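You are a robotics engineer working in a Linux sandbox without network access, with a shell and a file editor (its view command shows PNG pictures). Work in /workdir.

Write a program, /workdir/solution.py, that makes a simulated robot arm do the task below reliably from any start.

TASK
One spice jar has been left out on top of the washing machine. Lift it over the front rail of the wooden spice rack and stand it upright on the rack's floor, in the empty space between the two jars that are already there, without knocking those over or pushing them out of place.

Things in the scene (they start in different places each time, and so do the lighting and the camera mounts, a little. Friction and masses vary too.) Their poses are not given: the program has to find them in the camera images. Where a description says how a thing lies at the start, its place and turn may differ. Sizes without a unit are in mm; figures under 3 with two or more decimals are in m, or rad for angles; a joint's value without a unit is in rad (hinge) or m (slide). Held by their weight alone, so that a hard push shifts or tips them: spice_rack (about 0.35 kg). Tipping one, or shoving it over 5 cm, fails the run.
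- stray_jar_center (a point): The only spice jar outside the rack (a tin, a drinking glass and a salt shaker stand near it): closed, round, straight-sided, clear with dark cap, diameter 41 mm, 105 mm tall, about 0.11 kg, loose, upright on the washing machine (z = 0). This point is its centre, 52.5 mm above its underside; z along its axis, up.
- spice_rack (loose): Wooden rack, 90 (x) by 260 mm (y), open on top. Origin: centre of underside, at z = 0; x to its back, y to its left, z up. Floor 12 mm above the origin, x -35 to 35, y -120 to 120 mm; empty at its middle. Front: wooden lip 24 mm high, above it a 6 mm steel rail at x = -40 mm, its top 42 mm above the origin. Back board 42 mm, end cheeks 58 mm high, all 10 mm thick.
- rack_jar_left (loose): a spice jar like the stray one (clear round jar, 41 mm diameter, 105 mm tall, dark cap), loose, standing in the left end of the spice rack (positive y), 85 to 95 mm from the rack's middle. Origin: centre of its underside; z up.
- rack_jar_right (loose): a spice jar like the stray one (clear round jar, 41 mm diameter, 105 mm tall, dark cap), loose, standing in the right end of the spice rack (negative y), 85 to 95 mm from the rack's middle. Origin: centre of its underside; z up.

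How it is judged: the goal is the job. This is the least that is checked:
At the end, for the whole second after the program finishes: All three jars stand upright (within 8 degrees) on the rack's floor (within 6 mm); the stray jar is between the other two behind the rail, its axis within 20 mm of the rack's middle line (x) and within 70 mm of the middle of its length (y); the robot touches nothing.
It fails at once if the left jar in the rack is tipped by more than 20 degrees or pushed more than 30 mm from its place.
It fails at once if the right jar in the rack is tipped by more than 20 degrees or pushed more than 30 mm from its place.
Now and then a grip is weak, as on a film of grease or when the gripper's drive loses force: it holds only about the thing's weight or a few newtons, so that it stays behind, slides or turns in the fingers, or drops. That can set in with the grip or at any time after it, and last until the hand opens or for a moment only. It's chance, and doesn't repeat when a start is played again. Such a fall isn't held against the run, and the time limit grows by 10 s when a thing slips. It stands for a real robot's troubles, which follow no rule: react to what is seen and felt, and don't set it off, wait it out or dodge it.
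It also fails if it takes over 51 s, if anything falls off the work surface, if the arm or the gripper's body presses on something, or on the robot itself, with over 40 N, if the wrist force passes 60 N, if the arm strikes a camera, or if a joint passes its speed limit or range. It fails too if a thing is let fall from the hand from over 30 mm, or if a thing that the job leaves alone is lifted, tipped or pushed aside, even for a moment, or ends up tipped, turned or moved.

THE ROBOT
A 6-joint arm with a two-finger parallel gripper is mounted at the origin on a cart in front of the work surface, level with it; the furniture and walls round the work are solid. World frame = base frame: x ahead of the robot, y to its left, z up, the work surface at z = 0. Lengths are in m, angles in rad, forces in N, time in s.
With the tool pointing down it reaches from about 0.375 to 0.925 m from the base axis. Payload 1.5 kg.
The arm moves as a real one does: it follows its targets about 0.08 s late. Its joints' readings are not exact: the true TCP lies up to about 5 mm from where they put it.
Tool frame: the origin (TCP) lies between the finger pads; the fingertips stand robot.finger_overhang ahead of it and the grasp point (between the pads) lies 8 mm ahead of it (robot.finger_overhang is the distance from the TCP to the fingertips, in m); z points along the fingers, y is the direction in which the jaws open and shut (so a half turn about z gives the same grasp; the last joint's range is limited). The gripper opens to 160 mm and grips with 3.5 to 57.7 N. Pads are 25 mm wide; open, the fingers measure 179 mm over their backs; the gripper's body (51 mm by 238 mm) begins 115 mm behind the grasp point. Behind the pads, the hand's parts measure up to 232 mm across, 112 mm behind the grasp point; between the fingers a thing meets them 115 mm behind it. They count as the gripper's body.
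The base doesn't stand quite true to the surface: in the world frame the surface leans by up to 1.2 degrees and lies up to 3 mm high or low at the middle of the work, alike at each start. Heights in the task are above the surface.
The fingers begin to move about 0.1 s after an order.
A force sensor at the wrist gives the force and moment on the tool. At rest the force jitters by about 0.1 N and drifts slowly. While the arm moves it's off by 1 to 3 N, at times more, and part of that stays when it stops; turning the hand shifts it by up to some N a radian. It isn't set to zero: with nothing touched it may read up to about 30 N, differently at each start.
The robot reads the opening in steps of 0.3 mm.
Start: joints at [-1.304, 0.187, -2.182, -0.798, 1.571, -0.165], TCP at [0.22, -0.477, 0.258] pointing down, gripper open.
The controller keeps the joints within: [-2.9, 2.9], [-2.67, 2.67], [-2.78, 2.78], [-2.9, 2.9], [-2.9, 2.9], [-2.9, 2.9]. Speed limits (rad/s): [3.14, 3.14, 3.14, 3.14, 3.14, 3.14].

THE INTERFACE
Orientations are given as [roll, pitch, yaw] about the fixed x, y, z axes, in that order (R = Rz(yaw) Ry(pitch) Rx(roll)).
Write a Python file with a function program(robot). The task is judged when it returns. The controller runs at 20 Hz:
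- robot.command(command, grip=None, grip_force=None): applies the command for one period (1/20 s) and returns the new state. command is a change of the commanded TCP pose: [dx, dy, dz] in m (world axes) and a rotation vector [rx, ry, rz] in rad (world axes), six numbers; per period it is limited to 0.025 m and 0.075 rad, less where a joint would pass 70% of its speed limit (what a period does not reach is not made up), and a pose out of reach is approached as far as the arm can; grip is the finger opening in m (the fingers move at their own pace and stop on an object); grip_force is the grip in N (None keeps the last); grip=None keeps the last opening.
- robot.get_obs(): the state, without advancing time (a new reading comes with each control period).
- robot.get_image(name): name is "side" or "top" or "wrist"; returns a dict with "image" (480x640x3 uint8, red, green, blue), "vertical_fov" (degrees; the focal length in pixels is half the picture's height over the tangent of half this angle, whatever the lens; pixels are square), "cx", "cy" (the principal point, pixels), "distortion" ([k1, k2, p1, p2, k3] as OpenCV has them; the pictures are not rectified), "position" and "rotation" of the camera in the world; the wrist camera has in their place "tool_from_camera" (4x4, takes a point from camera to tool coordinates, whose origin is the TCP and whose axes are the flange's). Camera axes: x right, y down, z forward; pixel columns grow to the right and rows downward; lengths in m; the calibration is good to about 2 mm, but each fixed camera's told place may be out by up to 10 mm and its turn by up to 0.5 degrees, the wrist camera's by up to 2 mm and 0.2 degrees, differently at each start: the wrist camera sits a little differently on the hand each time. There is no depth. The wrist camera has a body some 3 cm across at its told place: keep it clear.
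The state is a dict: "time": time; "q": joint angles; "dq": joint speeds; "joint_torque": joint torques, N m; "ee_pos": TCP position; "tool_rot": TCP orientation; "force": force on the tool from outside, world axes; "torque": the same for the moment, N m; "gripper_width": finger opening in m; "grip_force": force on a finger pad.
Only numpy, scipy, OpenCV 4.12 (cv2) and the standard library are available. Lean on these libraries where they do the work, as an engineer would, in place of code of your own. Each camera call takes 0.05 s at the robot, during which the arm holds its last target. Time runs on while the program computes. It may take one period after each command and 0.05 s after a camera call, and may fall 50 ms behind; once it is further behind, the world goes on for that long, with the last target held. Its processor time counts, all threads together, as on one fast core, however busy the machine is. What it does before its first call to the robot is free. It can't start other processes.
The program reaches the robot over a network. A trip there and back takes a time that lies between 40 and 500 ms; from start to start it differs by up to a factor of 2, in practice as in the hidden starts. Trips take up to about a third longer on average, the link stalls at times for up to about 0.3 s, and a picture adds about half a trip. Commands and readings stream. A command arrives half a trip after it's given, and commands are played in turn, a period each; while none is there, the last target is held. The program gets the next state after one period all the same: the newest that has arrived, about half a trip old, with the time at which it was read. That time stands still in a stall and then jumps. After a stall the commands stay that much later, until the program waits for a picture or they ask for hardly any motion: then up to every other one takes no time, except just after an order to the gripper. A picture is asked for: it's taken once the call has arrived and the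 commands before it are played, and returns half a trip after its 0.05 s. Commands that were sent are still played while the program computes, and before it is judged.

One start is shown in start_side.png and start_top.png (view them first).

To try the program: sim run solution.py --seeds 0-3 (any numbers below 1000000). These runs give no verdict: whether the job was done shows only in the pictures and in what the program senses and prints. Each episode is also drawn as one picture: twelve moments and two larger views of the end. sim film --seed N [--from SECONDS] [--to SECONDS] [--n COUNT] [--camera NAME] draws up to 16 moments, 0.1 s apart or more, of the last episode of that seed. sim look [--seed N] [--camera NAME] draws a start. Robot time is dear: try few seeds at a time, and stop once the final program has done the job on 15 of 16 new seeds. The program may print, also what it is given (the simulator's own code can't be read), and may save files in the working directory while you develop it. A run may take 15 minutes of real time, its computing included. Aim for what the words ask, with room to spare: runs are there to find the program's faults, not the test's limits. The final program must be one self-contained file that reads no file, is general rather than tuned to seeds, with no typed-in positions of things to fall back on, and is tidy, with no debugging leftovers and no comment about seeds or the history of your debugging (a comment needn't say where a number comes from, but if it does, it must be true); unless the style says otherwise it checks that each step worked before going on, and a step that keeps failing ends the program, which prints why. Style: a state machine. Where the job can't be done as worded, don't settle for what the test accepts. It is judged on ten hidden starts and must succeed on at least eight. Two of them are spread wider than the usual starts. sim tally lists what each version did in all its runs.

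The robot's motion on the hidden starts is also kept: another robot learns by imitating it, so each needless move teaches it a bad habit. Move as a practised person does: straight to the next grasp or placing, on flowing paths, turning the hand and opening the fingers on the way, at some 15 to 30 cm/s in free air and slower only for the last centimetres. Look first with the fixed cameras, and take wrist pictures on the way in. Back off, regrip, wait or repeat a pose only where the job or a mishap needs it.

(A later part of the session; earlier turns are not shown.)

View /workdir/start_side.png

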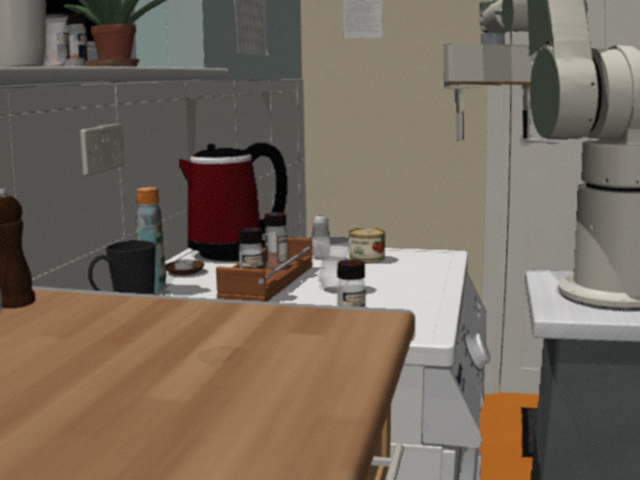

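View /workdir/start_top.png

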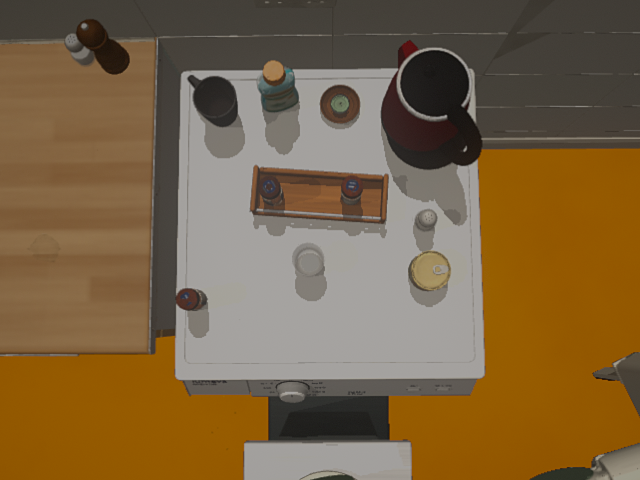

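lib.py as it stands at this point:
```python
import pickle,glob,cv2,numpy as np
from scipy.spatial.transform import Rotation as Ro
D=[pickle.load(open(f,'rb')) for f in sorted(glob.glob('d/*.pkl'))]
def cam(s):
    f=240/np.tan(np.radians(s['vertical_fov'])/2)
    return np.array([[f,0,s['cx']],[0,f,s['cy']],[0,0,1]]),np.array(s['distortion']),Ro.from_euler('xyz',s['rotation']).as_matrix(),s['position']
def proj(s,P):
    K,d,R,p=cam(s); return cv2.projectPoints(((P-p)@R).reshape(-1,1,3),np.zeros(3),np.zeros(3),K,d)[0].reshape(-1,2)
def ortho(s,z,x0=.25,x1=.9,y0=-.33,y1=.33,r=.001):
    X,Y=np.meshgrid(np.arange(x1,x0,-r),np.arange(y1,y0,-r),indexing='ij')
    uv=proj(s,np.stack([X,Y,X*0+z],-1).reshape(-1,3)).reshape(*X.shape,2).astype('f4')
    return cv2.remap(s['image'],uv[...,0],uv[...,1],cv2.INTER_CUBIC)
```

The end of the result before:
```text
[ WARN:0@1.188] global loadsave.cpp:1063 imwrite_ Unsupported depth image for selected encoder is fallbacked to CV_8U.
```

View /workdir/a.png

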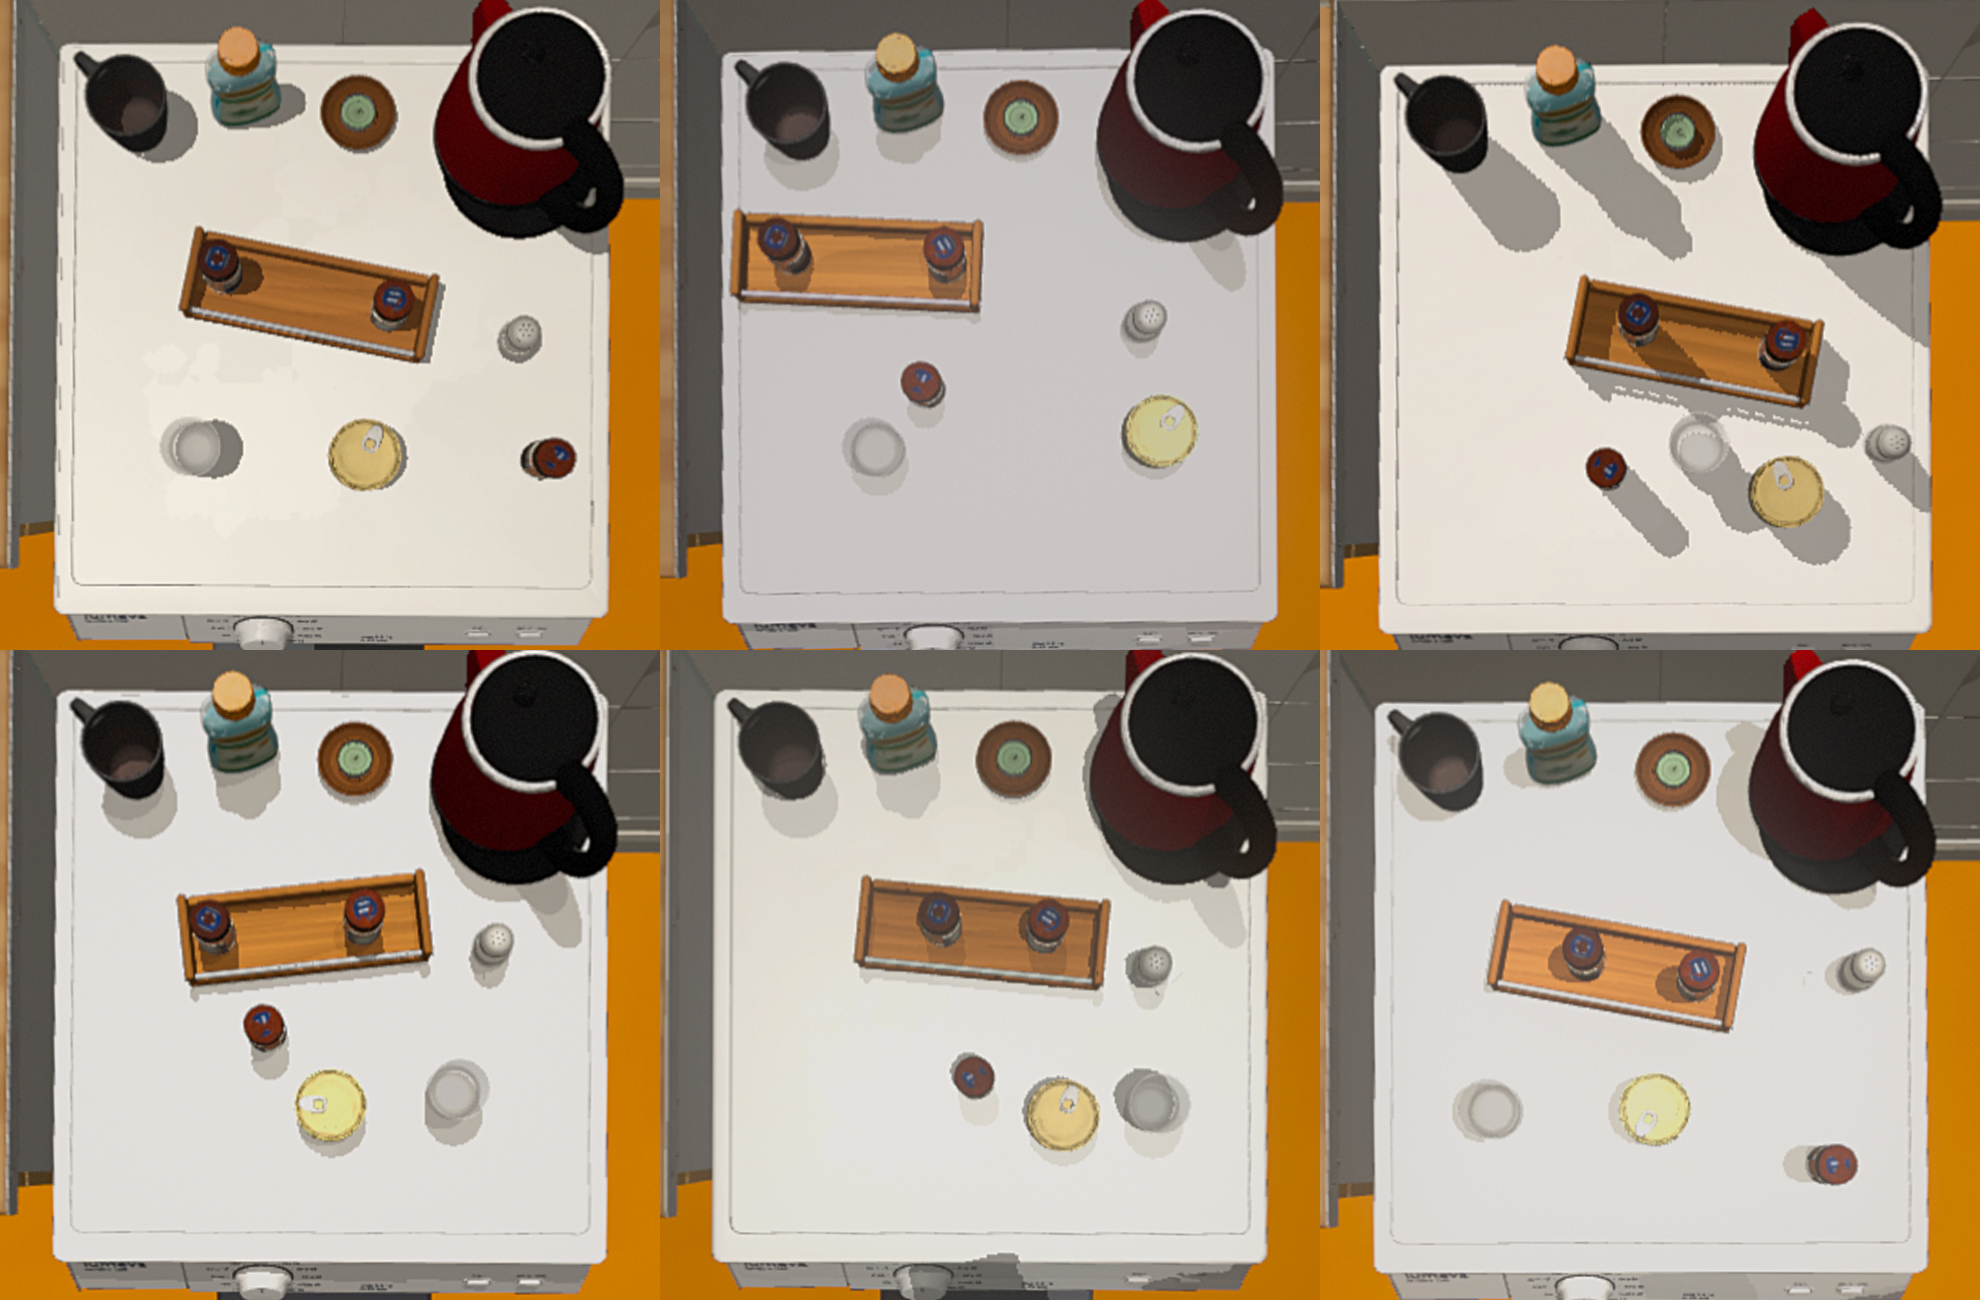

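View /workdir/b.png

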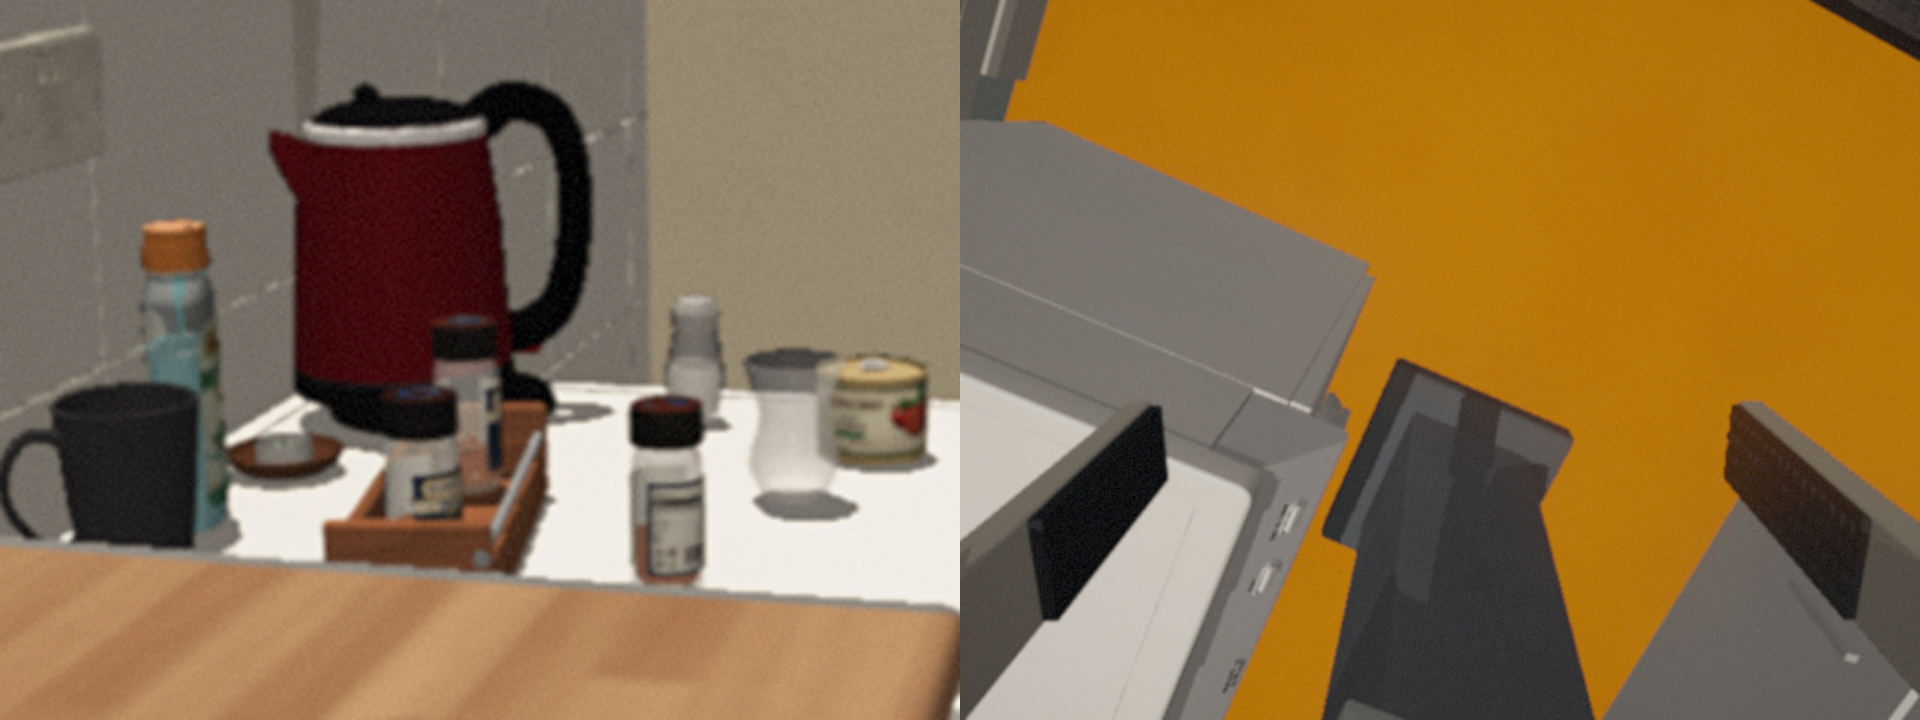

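```bash
cd /workdir; cat > t1.py <<'E'
from lib import *
out=[]
for i in (2,6,9,14):
    im=ortho(D[i]['top'],.105).astype('f4')
    im=cv2.GaussianBlur(im,(0,0),1)
    w=np.median(im[150:550,100:560].reshape(-1,3),0); im=im/w
    r,g,b=im[...,0],im[...,1],im[...,2]
    print(w)
    s=r+g+b+.05
    a=np.clip(np.dstack([(b-g)/s*4+.5,(g-b)/s*4,(r-g)/s*2])*255,0,255)
    k=cv2.getStructuringElement(cv2.MORPH_ELLIPSE,(11,11))
    L=np.log(s)
    th=cv2.morphologyEx(L,cv2.MORPH_CLOSE,k)-cv2.morphologyEx(L,cv2.MORPH_OPEN,k)
    th=np.clip(th*2000,0,255)
    out.append(np.vstack([a,np.dstack([th]*3)]).astype('u1'))
cv2.imwrite('a.png',cv2.resize(np.hstack(out),None,fx=.75,fy=.75,interpolation=cv2.INTER_AREA))
E
python3 t1.py
```

View /workdir/a.png

```text
[165.33388 160.05643 154.77689]
[143.57504 140.1553  139.3342 ]
[163.0593  157.66342 149.8853 ]
[161.0004  158.92235 151.41808]
```

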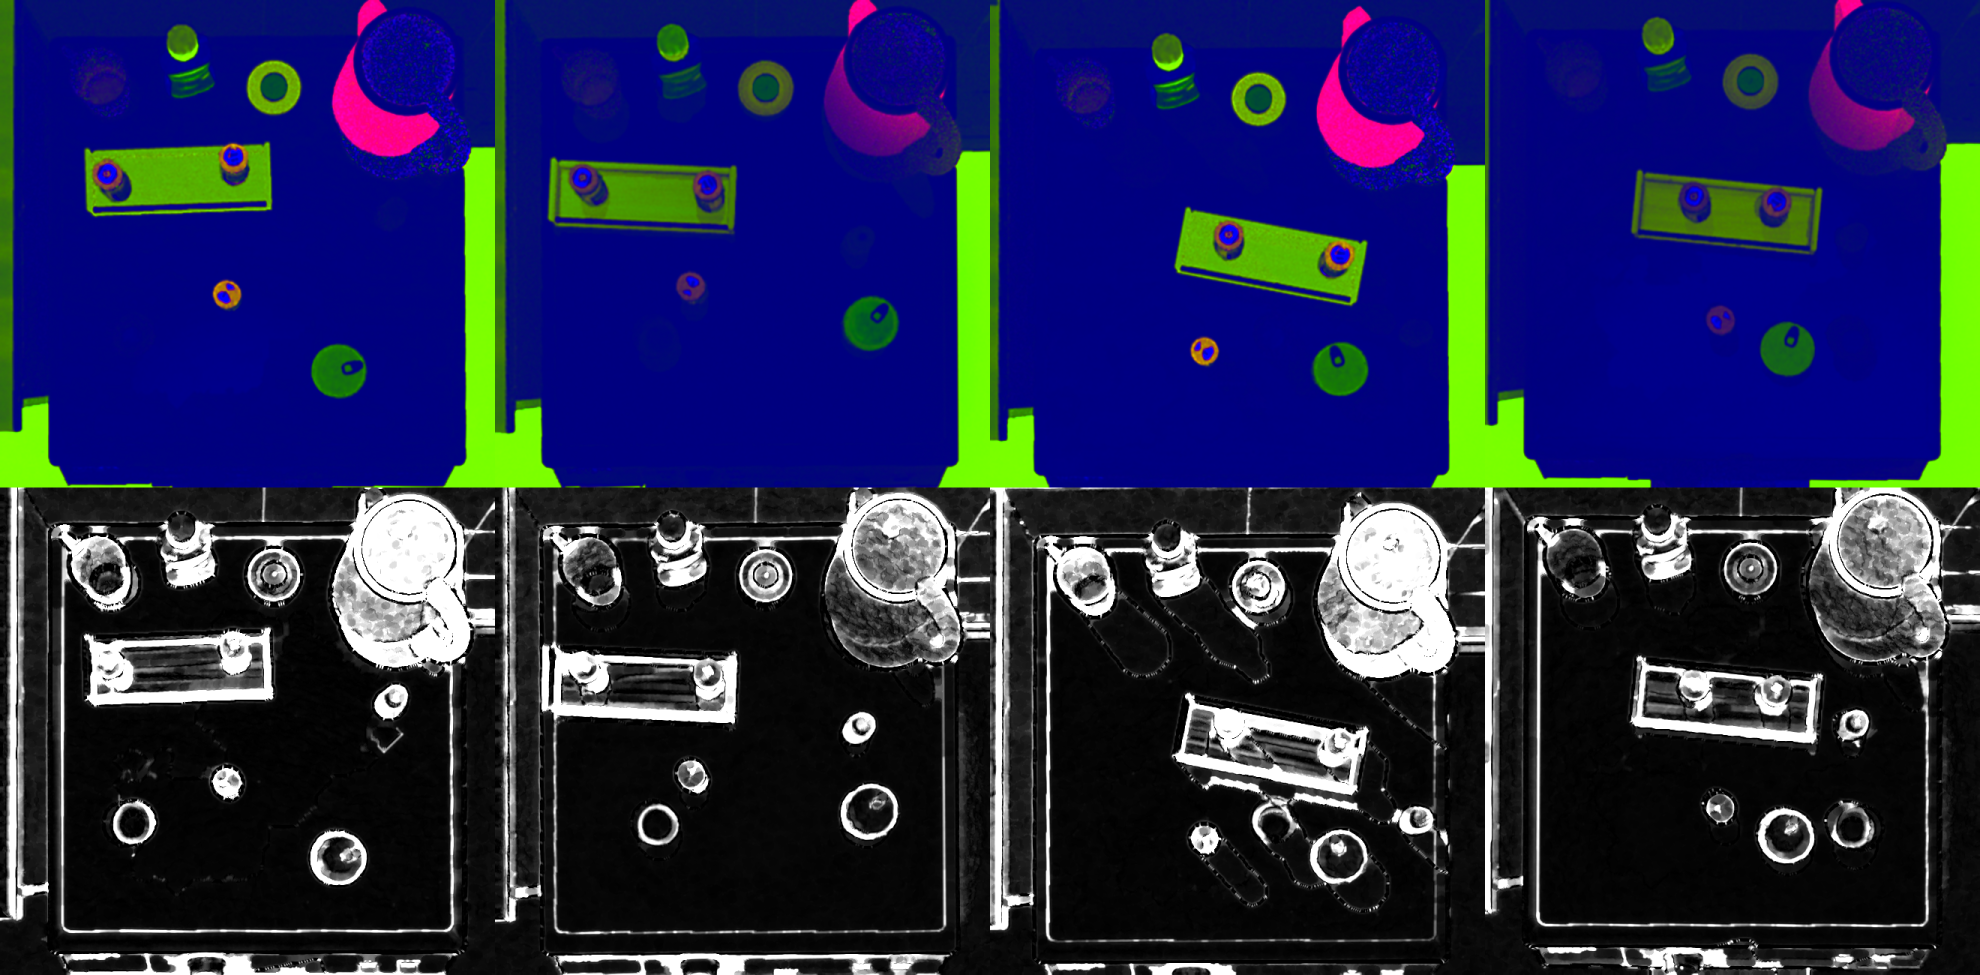

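```bash
cd /workdir; mkdir -p w; cat > probe.py <<'E'
import numpy as np, cv2, pickle, os
from scipy.spatial.transform import Rotation as Ro
T={0:((.44,-.22),(.61,.02)),6:((.515,.07),(.65,.13)),14:((.475,.015),(.625,0))}
def program(robot):
    log=[];pics=[]
    top=robot.get_image('top'); o=robot.get_obs()
    k=min(T,key=lambda i:np.abs(pickle.load(open(f'/workdir/d/{i:03d}.pkl','rb'))['top']['position']-top['position']).sum())
    st=dict(p=o['ee_pos'].copy(),R=Ro.from_euler('xyz',o['tool_rot']))
    def go(p,yaw,n,grip,tilt=0):
        R1=Ro.from_euler('xyz',[np.pi,tilt,yaw]); d=np.array(p)-st['p']; rv=(R1*st['R'].inv()).as_rotvec()
        s=np.linspace(0,1,n+1); s=10*s**3-15*s**4+6*s**5
        for a,b in zip(s[:-1],s[1:]):
            o=robot.command(np.r_[d*(b-a),rv*(b-a)],grip=grip); log.append((st['p']+d*b,o))
        st.update(p=np.array(p),R=R1)
    def pic():
        o0=robot.get_obs(); im=robot.get_image('wrist'); o=robot.get_obs(); pics.append((im,o))
        print('pic',o0['time'],o['time'],(o['ee_pos']-st['p']).round(4),o['tool_rot'].round(4),o['dq'].round(3))
        for i in range(8):
            o=robot.command(np.zeros(6)); log.append((st['p'],o))
        print('   ',o['time'],(o['ee_pos']-st['p']).round(4),o['tool_rot'].round(4),o['q'].round(3),o['force'].round(2))
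    j,r=T[k]
    go([*j,.19],-np.pi/2,55,.07); pic()
    go([*r,.2],-np.pi/2,30,.045); pic()
    go([.5,0,.25],-1.,30,.045,.6); pic()
    go([.5,0.1,.25],.6,45,.045,-.5); pic()
    pickle.dump((log,pics,top),open(f'/workdir/w/{k}.pkl','wb'))
E
sim run probe.py --seeds 0; sim run probe.py --seeds 14; python3 -c "
from lib import *
L=[pickle.load(open(f'w/{k}.pkl','rb')) for k in (0,14)]
cv2.imwrite('a.png',np.vstack([np.hstack([p[0]['image'][:,:,::-1] for p in l[1][:3]]) for l in L]))
for c,o in L[0][0][:100]: print(round(o['time'],3),c.round(4),o['ee_pos'].round(4),o['force'].round(2),o['gripper_width'])
"
```

View /workdir/a.png

```text
seed 0: ran (13.43 s)
  peaks (forces smoothed over 0.04 s; joint_speed as a share of its limit): {'wrist_N': 1.3, 'joint_speed': 0.49}
  printed:
    pic 3.05 3.5333 [ 0.0005 -0.0021  0.0042] [ 3.1399 -0.0113 -1.5712] [-0.     0.     0.001 -0.001 -0.    -0.   ]
        3.9417 [ 0.0006 -0.0019  0.0041] [ 3.1398 -0.0112 -1.5708] [-0.637  0.288 -2.358 -1.08   1.561  0.934] [  5.64   5.2  -10.86]
    pic 5.45 5.9167 [-0.0002 -0.0017  0.0031] [ 3.1379 -0.0111 -1.5705] [-0.001 -0.001  0.001  0.003 -0.001  0.   ]
        6.325 [ 0.0005 -0.0019  0.0039] [ 3.1395 -0.0114 -1.5706] [-0.107  0.456 -1.992 -0.876  1.559  1.463] [  6.1    5.13 -10.89]
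    pic 7.8333 8.3 [ 0.0002 -0.0022  0.004 ] [ 3.1395  0.5883 -1.0003] [ 0.001  0.005  0.004  0.003  0.004 -0.   ]
        8.7167 [ 0.0006 -0.0022  0.004 ] [ 3.1398  0.5887 -1.0004] [-0.354  0.288 -1.846 -0.072  1.91   0.56 ] [ 2.47  5.85 -7.11]
    pic 10.9583 11.4333 [ 0.0013 -0.0015  0.0052] [-3.1395 -0.5078  0.5904] [-0.005  0.002 -0.007 -0.004  0.     0.   ]
        11.8333 [ 0.0007 -0.0019  0.0042] [-3.1376 -0.5061  0.5885] [-0.147  0.373 -2.633 -1.823  1.905 -0.67 ] [ -4.04   0.29 -13.48]
seed 0 drawn, picture: /workdir/pics/film_17_0.png
1 run
seed 14: ran (12.64 s)
  peaks (forces smoothed over 0.04 s; joint_speed as a share of its limit): {'wrist_N': 0.69, 'joint_speed': 0.49}
  printed:
    pic 2.9833 3.2917 [ 0.0005 -0.0021  0.0043] [ 3.1404 -0.0113 -1.5712] [ 0.     0.     0.001  0.001 -0.     0.   ]
        3.6833 [ 0.0006 -0.0021  0.0041] [ 3.1399 -0.0113 -1.5712] [-0.149  0.258 -2.402 -1.089  1.559  1.422] [ 4.05  3.23 -1.9 ]
    pic 5.1917 5.5083 [-0.     -0.0017  0.0031] [ 3.1379 -0.011  -1.5706] [-0.     0.002 -0.004  0.008 -0.001  0.   ]
        5.9083 [ 0.0004 -0.0018  0.0039] [ 3.1393 -0.0112 -1.5706] [-0.137  0.481 -1.945 -0.855  1.559  1.434] [ 4.13  3.1  -2.1 ]
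    pic 7.4083 7.7583 [ 0.0004 -0.0018  0.0044] [ 3.1402  0.5874 -0.9992] [-0.001  0.011  0.001  0.005  0.001 -0.002]
        8.1667 [ 0.0005 -0.0017  0.004 ] [ 3.1399  0.5887 -0.9995] [-0.353  0.288 -1.846 -0.072  1.91   0.56 ] [ 3.99  3.63 -1.69]
    pic 10.4167 10.75 [ 0.0013 -0.0016  0.0053] [-3.1397 -0.5078  0.5904] [-0.004  0.002 -0.006 -0.004  0.001 -0.002]
        11.1583 [ 0.0007 -0.0019  0.0042] [-3.1376 -0.5061  0.5885] [-0.147  0.373 -2.633 -1.823  1.905 -0.67 ] [ 5.    3.8  -1.62]
seed 14 drawn, picture: /workdir/pics/film_18_14.png
1 run
0.342 [ 0.2191 -0.4749  0.2535] [ 0.2191 -0.4749  0.2535] [  3.35   6.16 -10.41] 0.159984
0.408 [ 0.2192 -0.4748  0.2534] [ 0.2191 -0.4749  0.2535] [  3.26   6.06 -10.41] 0.159984
0.467 [ 0.2195 -0.4746  0.2534] [ 0.2191 -0.4749  0.2535] [  3.31   6.17 -10.41] 0.159984
0.508 [ 0.2199 -0.4741  0.2532] [ 0.2191 -0.4749  0.2535] [  3.37   6.17 -10.57] 0.159984
0.55 [ 0.2206 -0.4733  0.253 ] [ 0.2191 -0.4749  0.2535] [  3.35   6.02 -10.52] 0.159984
0.617 [ 0.2215 -0.4721  0.2528] [ 0.2191 -0.4749  0.2535] [  3.45   6.06 -10.39] 0.159984
0.667 [ 0.2228 -0.4706  0.2524] [ 0.2191 -0.4749  0.2535] [  3.32   6.21 -10.43] 0.159984
0.7 [ 0.2245 -0.4687  0.2519] [ 0.2191 -0.4749  0.2535] [  3.26   6.12 -10.46] 0.15756
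0.742 [ 0.2266 -0.4663  0.2513] [ 0.2191 -0.475   0.2535] [  3.36   6.13 -10.61] 0.151803
0.783 [ 0.229  -0.4635  0.2506] [ 0.2191 -0.4749  0.2536] [  2.97   6.45 -10.8 ] 0.144228
0.875 [ 0.2319 -0.4602  0.2498] [ 0.22   -0.4755  0.2551] [  3.16   5.95 -10.36] 0.126351
0.917 [ 0.2352 -0.4564  0.2488] [ 0.2208 -0.4752  0.2557] [  3.17   5.77 -10.57] 0.117867
0.967 [ 0.2389 -0.4521  0.2478] [ 0.2218 -0.4741  0.2559] [  3.14   6.03 -10.92] 0.10786799999999999
1.017 [ 0.2431 -0.4473  0.2466] [ 0.2228 -0.4728  0.2557] [  3.17   5.94 -10.77] 0.097869
1.05 [ 0.2476 -0.4421  0.2453] [ 0.2239 -0.4716  0.2556] [  3.     6.02 -10.66] 0.0909
1.092 [ 0.2525 -0.4364  0.2439] [ 0.2256 -0.4698  0.2553] [  3.04   6.03 -10.55] 0.082416
1.142 [ 0.2578 -0.4302  0.2423] [ 0.2278 -0.4672  0.2548] [  3.2    6.23 -10.69] 0.074538
1.208 [ 0.2635 -0.4237  0.2407] [ 0.2315 -0.4631  0.2539] [  3.71   6.46 -10.82] 0.071205
1.242 [ 0.2695 -0.4168  0.239 ] [ 0.2336 -0.4607  0.2534] [  2.66   6.4  -10.63] 0.070599
1.317 [ 0.2758 -0.4095  0.2372] [ 0.239  -0.4545  0.2519] [  2.55   6.2  -11.13] 0.069993
1.35 [ 0.2824 -0.4019  0.2353] [ 0.2417 -0.4514  0.2512] [  3.02   6.27 -11.43] 0.069993
1.392 [ 0.2892 -0.394   0.2333] [ 0.2454 -0.4472  0.2502] [  3.32   6.63 -11.13] 0.069993
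1.442 [ 0.2963 -0.3859  0.2313] [ 0.2501 -0.4419  0.2489] [  3.7    5.3  -10.66] 0.069993
1.508 [ 0.3035 -0.3776  0.2292] [ 0.2569 -0.434   0.247 ] [  4.1    6.21 -10.93] 0.069993
1.567 [ 0.3108 -0.3691  0.2271] [ 0.2635 -0.4265  0.2452] [  2.99   6.06 -10.71] 0.069993
1.625 [ 0.3183 -0.3605  0.225 ] [ 0.2704 -0.4184  0.2432] [ 3.92  6.72 -9.94] 0.069993
1.667 [ 0.3258 -0.3518  0.2228] [ 0.2755 -0.4125  0.2417] [  4.85   6.61 -10.81] 0.069993
1.692 [ 0.3333 -0.3431  0.2206] [ 0.2782 -0.4092  0.2409] [  3.53   5.81 -11.28] 0.069993
1.758 [ 0.3408 -0.3345  0.2185] [ 0.2867 -0.3998  0.2387] [  3.7    6.06 -11.29] 0.069993
1.817 [ 0.3483 -0.3259  0.2164] [ 0.2949 -0.3904  0.2365] [  4.15   6.2  -11.42] 0.069993
1.867 [ 0.3556 -0.3174  0.2142] [ 0.302  -0.3822  0.2347] [  4.35   6.01 -10.96] 0.069993
1.908 [ 0.3628 -0.3091  0.2122] [ 0.3082 -0.3751  0.2333] [  4.83   5.7  -10.55] 0.069993
1.967 [ 0.3699 -0.3009  0.2101] [ 0.3169 -0.3652  0.2309] [  5.17   5.35 -10.87] 0.069993
1.992 [ 0.3767 -0.293   0.2082] [ 0.3206 -0.3609  0.2299] [  4.6    6.2  -10.72] 0.069993
2.042 [ 0.3833 -0.2854  0.2063] [ 0.3282 -0.3522  0.2277] [  5.44   6.18 -11.05] 0.069993
2.117 [ 0.3896 -0.2782  0.2045] [ 0.3395 -0.3391  0.2245] [  4.17   5.62 -10.09] 0.069993
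2.142 [ 0.3956 -0.2712  0.2028] [ 0.3433 -0.3348  0.2234] [  4.5    6.69 -10.63] 0.069993
2.208 [ 0.4013 -0.2647  0.2011] [ 0.3522 -0.3242  0.2207] [  2.87   5.6  -10.82] 0.069993
2.258 [ 0.4066 -0.2586  0.1996] [ 0.3593 -0.3165  0.2188] [  5.27   5.74 -10.09] 0.069993
2.308 [ 0.4115 -0.2529  0.1982] [ 0.3666 -0.3082  0.2169] [ 5.47  6.49 -9.77] 0.069993
2.358 [ 0.4161 -0.2476  0.1969] [ 0.3735 -0.3001  0.2148] [  4.74   5.95 -11.17] 0.069993
2.375 [ 0.4202 -0.2429  0.1957] [ 0.3757 -0.2975  0.2141] [  4.48   5.6  -10.77] 0.069993
2.425 [ 0.4239 -0.2386  0.1946] [ 0.3824 -0.2896  0.2121] [  5.47   5.93 -11.3 ] 0.069993
2.508 [ 0.4272 -0.2348  0.1937] [ 0.393  -0.2774  0.2091] [  5.04   4.99 -11.23] 0.069993
2.542 [ 0.4301 -0.2314  0.1928] [ 0.3969 -0.2728  0.2078] [  4.8    5.5  -10.57] 0.069993
2.608 [ 0.4325 -0.2286  0.1921] [ 0.4039 -0.2636  0.2052] [  5.67   5.47 -11.12] 0.069993
2.633 [ 0.4346 -0.2262  0.1916] [ 0.4064 -0.2604  0.2042] [  5.88   5.64 -11.1 ] 0.069993
2.675 [ 0.4363 -0.2243  0.1911] [ 0.4105 -0.2555  0.2029] [  5.99   6.09 -11.22] 0.069993
2.758 [ 0.4376 -0.2228  0.1907] [ 0.4182 -0.2468  0.2009] [  6.76   6.41 -11.48] 0.069993
2.817 [ 0.4386 -0.2217  0.1904] [ 0.4229 -0.2415  0.1995] [  6.17   5.77 -10.67] 0.069993
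2.842 [ 0.4392 -0.2209  0.1902] [ 0.4247 -0.2394  0.199 ] [  5.96   5.34 -10.94] 0.069993
2.892 [ 0.4397 -0.2204  0.1901] [ 0.428  -0.2356  0.198 ] [  6.15   5.05 -10.53] 0.069993
2.967 [ 0.4399 -0.2201  0.19  ] [ 0.4321 -0.2308  0.1968] [  6.33   5.94 -10.55] 0.069993
3.017 [ 0.44 -0.22  0.19] [ 0.4344 -0.2284  0.1962] [  5.84   4.7  -10.53] 0.069993
3.05 [ 0.44 -0.22  0.19] [ 0.4356 -0.227   0.1958] [  6.58   5.17 -10.68] 0.069993
3.567 [ 0.44 -0.22  0.19] [ 0.4405 -0.2221  0.1941] [  5.66   5.12 -10.61] 0.069993
3.658 [ 0.44 -0.22  0.19] [ 0.4405 -0.2221  0.1941] [  5.69   5.1  -10.81] 0.069993
3.7 [ 0.44 -0.22  0.19] [ 0.4405 -0.2221  0.1941] [  5.62   5.21 -10.77] 0.069993
3.742 [ 0.44 -0.22  0.19] [ 0.4405 -0.2221  0.1941] [  5.55   5.08 -10.76] 0.069993
3.792 [ 0.44 -0.22  0.19] [ 0.4405 -0.222   0.1941] [  5.76   5.09 -10.73] 0.069993
3.858 [ 0.44 -0.22  0.19] [ 0.4405 -0.2219  0.1941] [  5.68   5.   -10.65] 0.069993
3.9 [ 0.44 -0.22  0.19] [ 0.4405 -0.2219  0.1941] [  5.76   4.92 -10.83] 0.069993
3.942 [ 0.44 -0.22  0.19] [ 0.4406 -0.2219  0.1941] [  5.64   5.2  -10.86] 0.069993
4.0 [ 0.4401 -0.2199  0.19  ] [ 0.4406 -0.2219  0.194 ] [  5.52   5.22 -10.76] 0.069993
4.05 [ 0.4405 -0.2194  0.19  ] [ 0.4406 -0.2219  0.194 ] [  5.69   5.1  -10.79] 0.069993
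4.1 [ 0.4415 -0.2179  0.1901] [ 0.4406 -0.2219  0.194 ] [  5.63   5.09 -10.7 ] 0.069993
4.125 [ 0.4433 -0.2154  0.1902] [ 0.4406 -0.2219  0.194 ] [  5.64   5.17 -10.65] 0.069993
4.175 [ 0.446  -0.2115  0.1904] [ 0.4406 -0.2219  0.194 ] [  5.64   5.23 -10.68] 0.069993
4.25 [ 0.4498 -0.2061  0.1906] [ 0.4406 -0.2219  0.194 ] [  5.72   5.23 -10.67] 0.069993
4.3 [ 0.4547 -0.1992  0.1909] [ 0.4406 -0.2219  0.194 ] [  5.69   5.19 -10.66] 0.069993
4.35 [ 0.4607 -0.1908  0.1912] [ 0.4406 -0.2218  0.194 ] [  5.55   4.91 -10.79] 0.069993
4.4 [ 0.4677 -0.1809  0.1916] [ 0.4408 -0.2216  0.1941] [  5.17   4.85 -10.9 ] 0.06544799999999999
4.458 [ 0.4757 -0.1696  0.1921] [ 0.4417 -0.2206  0.1942] [  5.92   4.53 -10.95] 0.056055
4.5 [ 0.4845 -0.1572  0.1926] [ 0.443  -0.219   0.1944] [  5.57   4.21 -10.86] 0.049692
4.55 [ 0.494  -0.1438  0.1932] [ 0.4454 -0.2159  0.1947] [  5.89   4.78 -11.14] 0.046662
4.567 [ 0.504  -0.1296  0.1938] [ 0.4464 -0.2145  0.1947] [  5.78   4.24 -11.09] 0.046056
4.617 [ 0.5144 -0.115   0.1944] [ 0.4499 -0.2093  0.1948] [  5.05   3.88 -10.91] 0.04545
4.692 [ 0.525 -0.1    0.195] [ 0.4574 -0.1985  0.1951] [  5.05   3.56 -10.45] 0.045147
4.75 [ 0.5356 -0.085   0.1956] [ 0.4649 -0.1879  0.1956] [  5.07   3.39 -10.35] 0.045147
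4.8 [ 0.546  -0.0704  0.1962] [ 0.4723 -0.1773  0.196 ] [  5.17   4.   -11.25] 0.045147
4.842 [ 0.556  -0.0562  0.1968] [ 0.4792 -0.1675  0.1964] [  5.35   4.07 -10.73] 0.045147
4.892 [ 0.5655 -0.0428  0.1974] [ 0.4882 -0.1546  0.1969] [  5.79   4.42 -10.44] 0.045147
4.933 [ 0.5743 -0.0304  0.1979] [ 0.4962 -0.1432  0.1973] [  6.34   5.52 -10.52] 0.045147
4.983 [ 0.5823 -0.0191  0.1984] [ 0.5063 -0.1288  0.1978] [ 6.88  4.41 -9.97] 0.045147
5.017 [ 0.5893 -0.0092  0.1988] [ 0.5133 -0.1189  0.1982] [  6.47   4.3  -11.03] 0.045147
5.067 [ 0.5953 -0.0008  0.1991] [ 0.5238 -0.1039  0.1988] [  6.1    4.39 -12.07] 0.045147
5.142 [0.6002 0.0061 0.1994] [ 0.5397 -0.0812  0.1996] [  4.42   4.4  -13.03] 0.045147
5.208 [0.604  0.0115 0.1996] [ 0.5533 -0.0616  0.2002] [  6.43   4.45 -11.23] 0.045147
5.25 [0.6067 0.0154 0.1998] [ 0.5614 -0.05    0.2006] [  6.17   3.73 -10.21] 0.045147
5.3 [0.6085 0.0179 0.1999] [ 0.5706 -0.0369  0.201 ] [  7.21   5.43 -11.41] 0.045147
5.35 [0.6095 0.0194 0.2   ] [ 0.5789 -0.0248  0.2014] [ 6.71  5.81 -9.92] 0.045147
5.4 [0.6099 0.0199 0.2   ] [ 0.5864 -0.0141  0.2017] [  5.87   6.45 -11.95] 0.045147
5.45 [0.61 0.02 0.2 ] [ 0.5929 -0.0048  0.2019] [  6.19   6.2  -10.46] 0.045147
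5.967 [0.61 0.02 0.2 ] [0.6099 0.0182 0.2032] [  6.26   4.85 -10.49] 0.045147
6.0 [0.61 0.02 0.2 ] [0.61   0.0181 0.2033] [  6.32   5.13 -10.61] 0.045147
6.075 [0.61 0.02 0.2 ] [0.6101 0.0183 0.2034] [  5.99   5.49 -10.85] 0.045147
6.117 [0.61 0.02 0.2 ] [0.6102 0.0182 0.2035] [  5.99   5.34 -11.09] 0.045147
6.167 [0.61 0.02 0.2 ] [0.6103 0.0182 0.2036] [  5.98   5.31 -10.8 ] 0.045147
6.217 [0.61 0.02 0.2 ] [0.6104 0.0182 0.2038] [  6.14   5.1  -10.87] 0.045147
6.275 [0.61 0.02 0.2 ] [0.6104 0.0182 0.2039] [  6.14   5.18 -10.97] 0.045147
```

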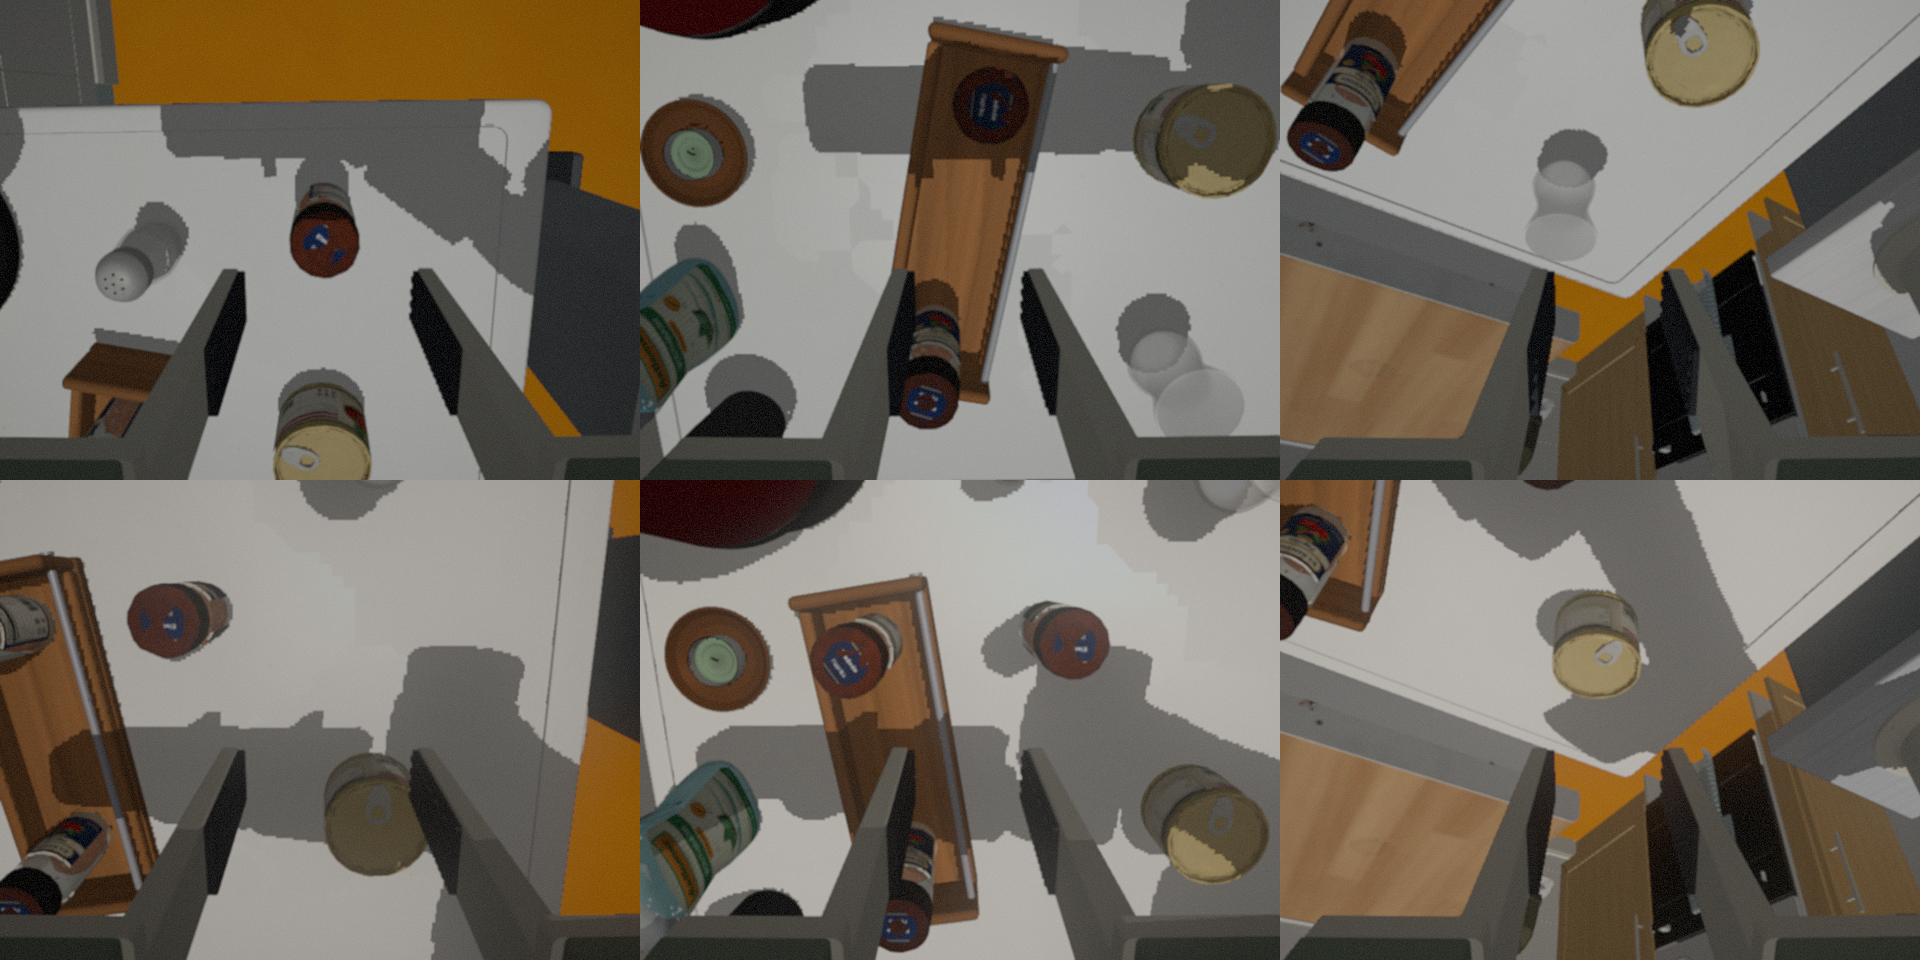

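```bash
cd /workdir; cat > t1.py <<'E'
from lib import *
L=[pickle.load(open(f'w/{k}.pkl','rb')) for k in (0,14)]
ims=[p[0]['image'] for l in L for p in l[1][:2]]+[ortho(D[i]['top'],.105)[100:580,:640] for i in (2,6,9,14,15)]
out=[]
for im in ims:
    im=cv2.GaussianBlur(im.astype('f4'),(0,0),1)
    px=im.reshape(-1,3); s=px.sum(1); ok=(px.min(1)>.7*px.max(1)); ok&=s>np.percentile(s[ok],60)
    w=np.median(px[ok],0); im=im/w
    r,g,b=im[...,0],im[...,1],im[...,2]
    m=(r+b-2*g)/(r+g+b+.1)
    out.append(cv2.applyColorMap(np.clip(m*800+50,0,255).astype('u1'),cv2.COLORMAP_TURBO))
cv2.imwrite('a.png',np.vstack([np.hstack(out[i*3:i*3+3]) for i in range(3)]))
E
python3 t1.py
```

View /workdir/a.png

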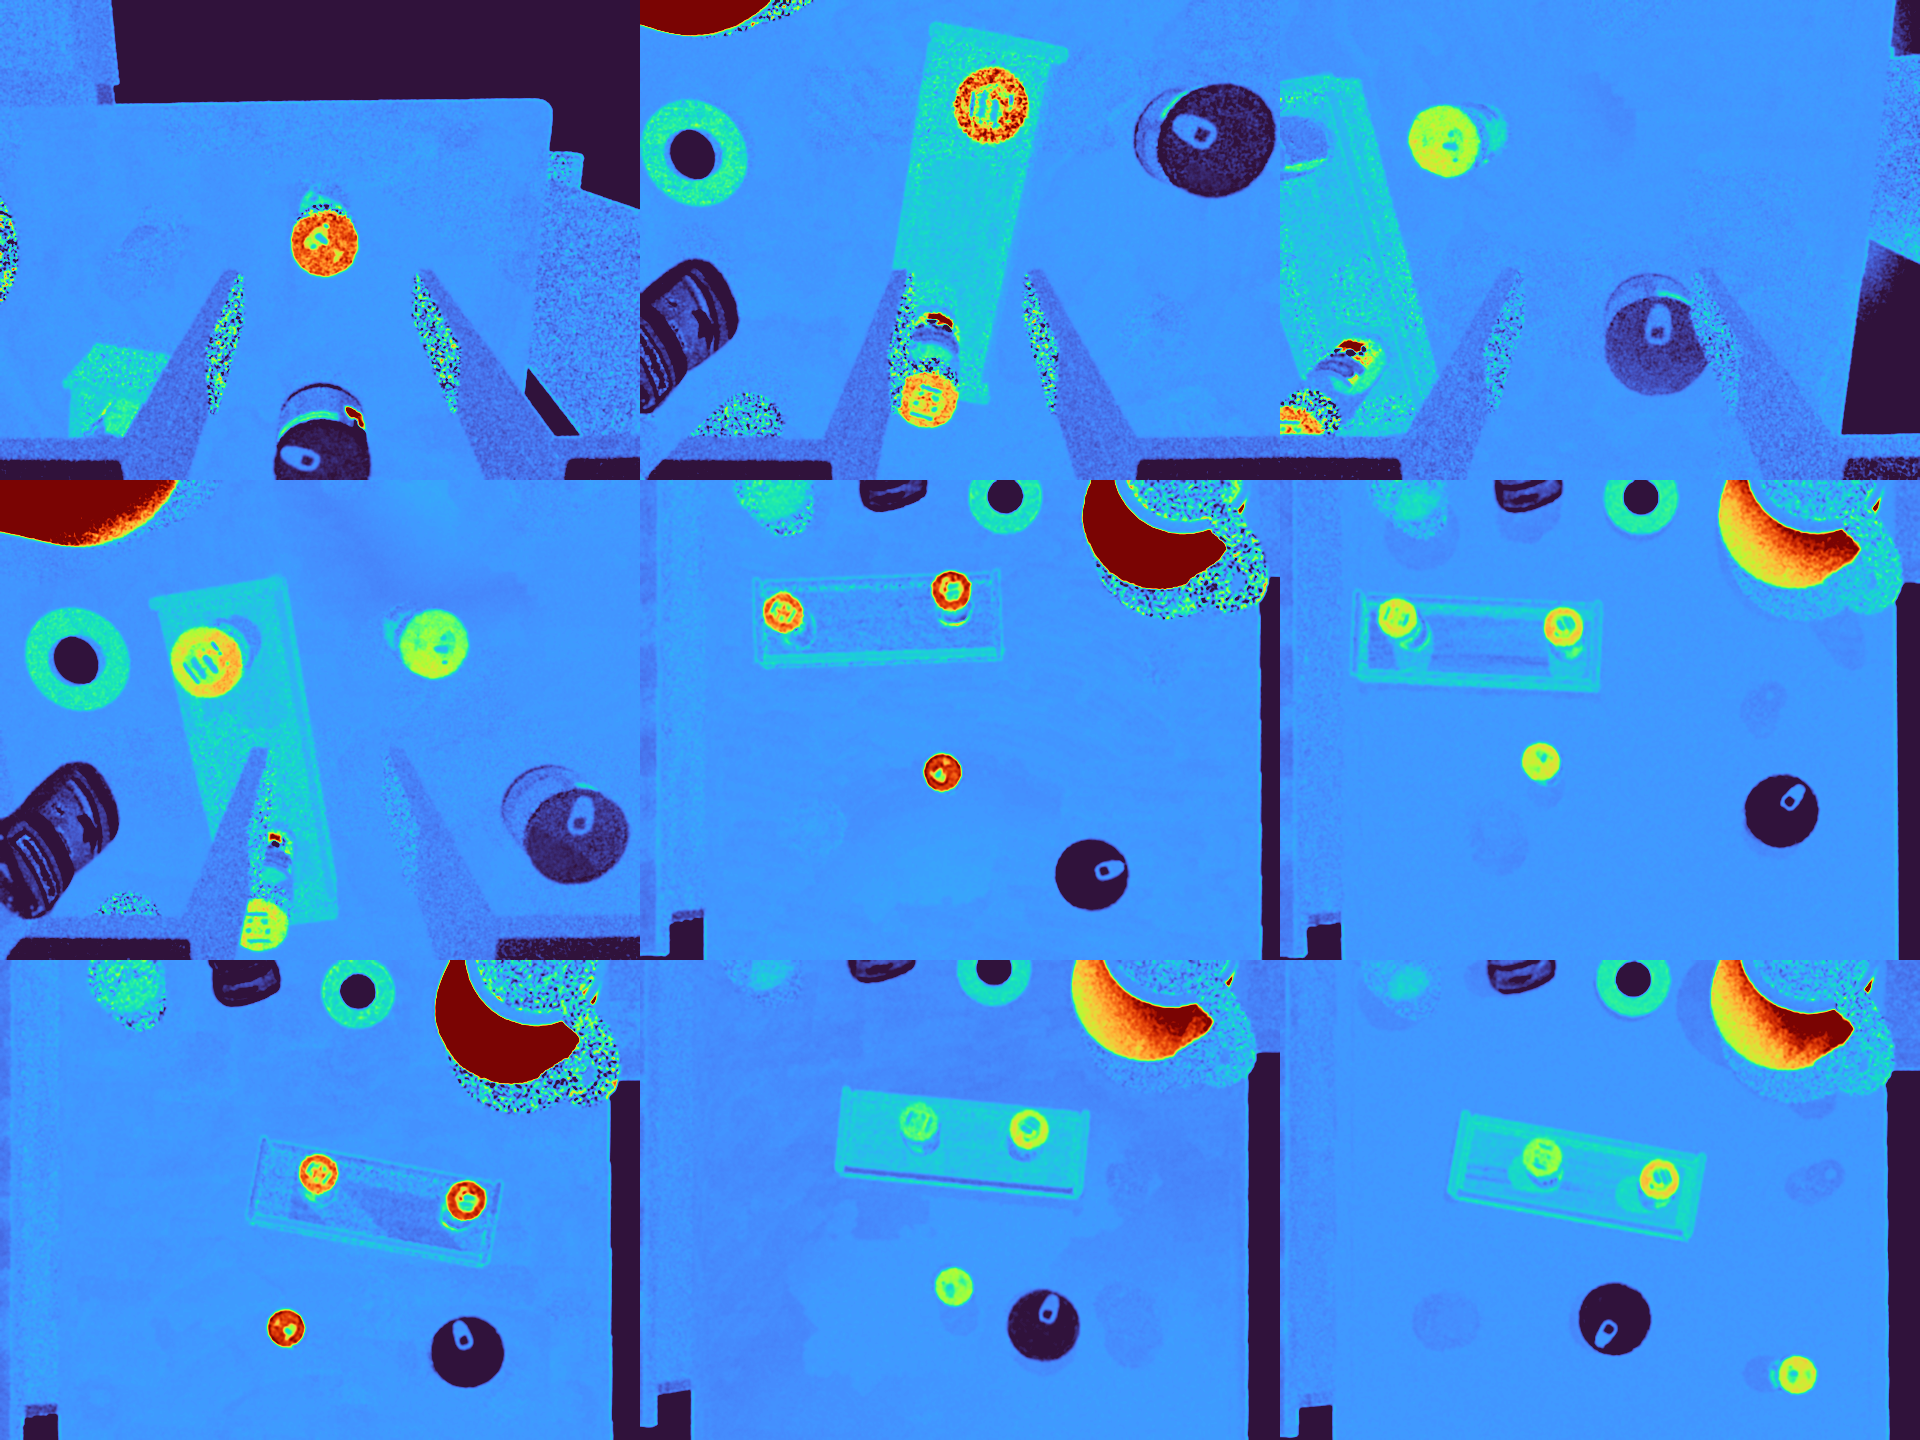

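```bash
cd /workdir; cat > t1.py <<'E'
from lib import *
d=D[0]
def ray(s,uv):
    K,ds,R,p=cam(s); n=cv2.undistortPoints(np.array([[uv]],'f8'),K,ds)[0,0]; v=R@np.r_[n,1]; return p,v/np.linalg.norm(v)
def tri(a,b):
    A=0;B=0
    for p,v in (ray(d['top'],a),ray(d['side'],b)):
        M=np.eye(3)-np.outer(v,v);A=A+M;B=B+M@p
    return np.linalg.solve(A,B).round(3)
for n,a,b in [('bottle',(282,60),(139,185)),('kettle rim',(447,76),(214,151)),('handle',(468,108),(258,139)),('mug',(221,86),(122,242)),('shaker',(440,214),(316,211)),('stray',(459,284),(379,202)),('tin',(353,282),(362,245)),('glass',(257,278),(337,257))]: print(n,tri(a,b))
p,v=ray(d['side'],(223,65)); print([ (p+v*t).round(2) for t in (1.6,1.8,2,2.2)])
p,v=ray(d['side'],(0,67)); print([ (p+v*t).round(2) for t in (1,1.2,1.4)])
E
python3 t1.py
```

View /workdir/pics/film_17_0.png

```text
bottle [0.829 0.088 0.16 ]
kettle rim [ 0.793 -0.195  0.19 ]
handle [ 0.718 -0.227  0.216]
mug [0.805 0.205 0.084]
shaker [ 0.57  -0.199  0.069]
stray [ 0.441 -0.228  0.089]
tin [ 0.444 -0.04   0.042]
glass [0.452 0.138 0.064]
[array([ 0.79, -0.24,  0.37]), array([ 0.86, -0.43,  0.37]), array([ 0.93, -0.62,  0.37]), array([ 1.  , -0.8 ,  0.37])]
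[array([0.83, 0.46, 0.38]), array([0.95, 0.31, 0.38]), array([1.08, 0.15, 0.38])]
```

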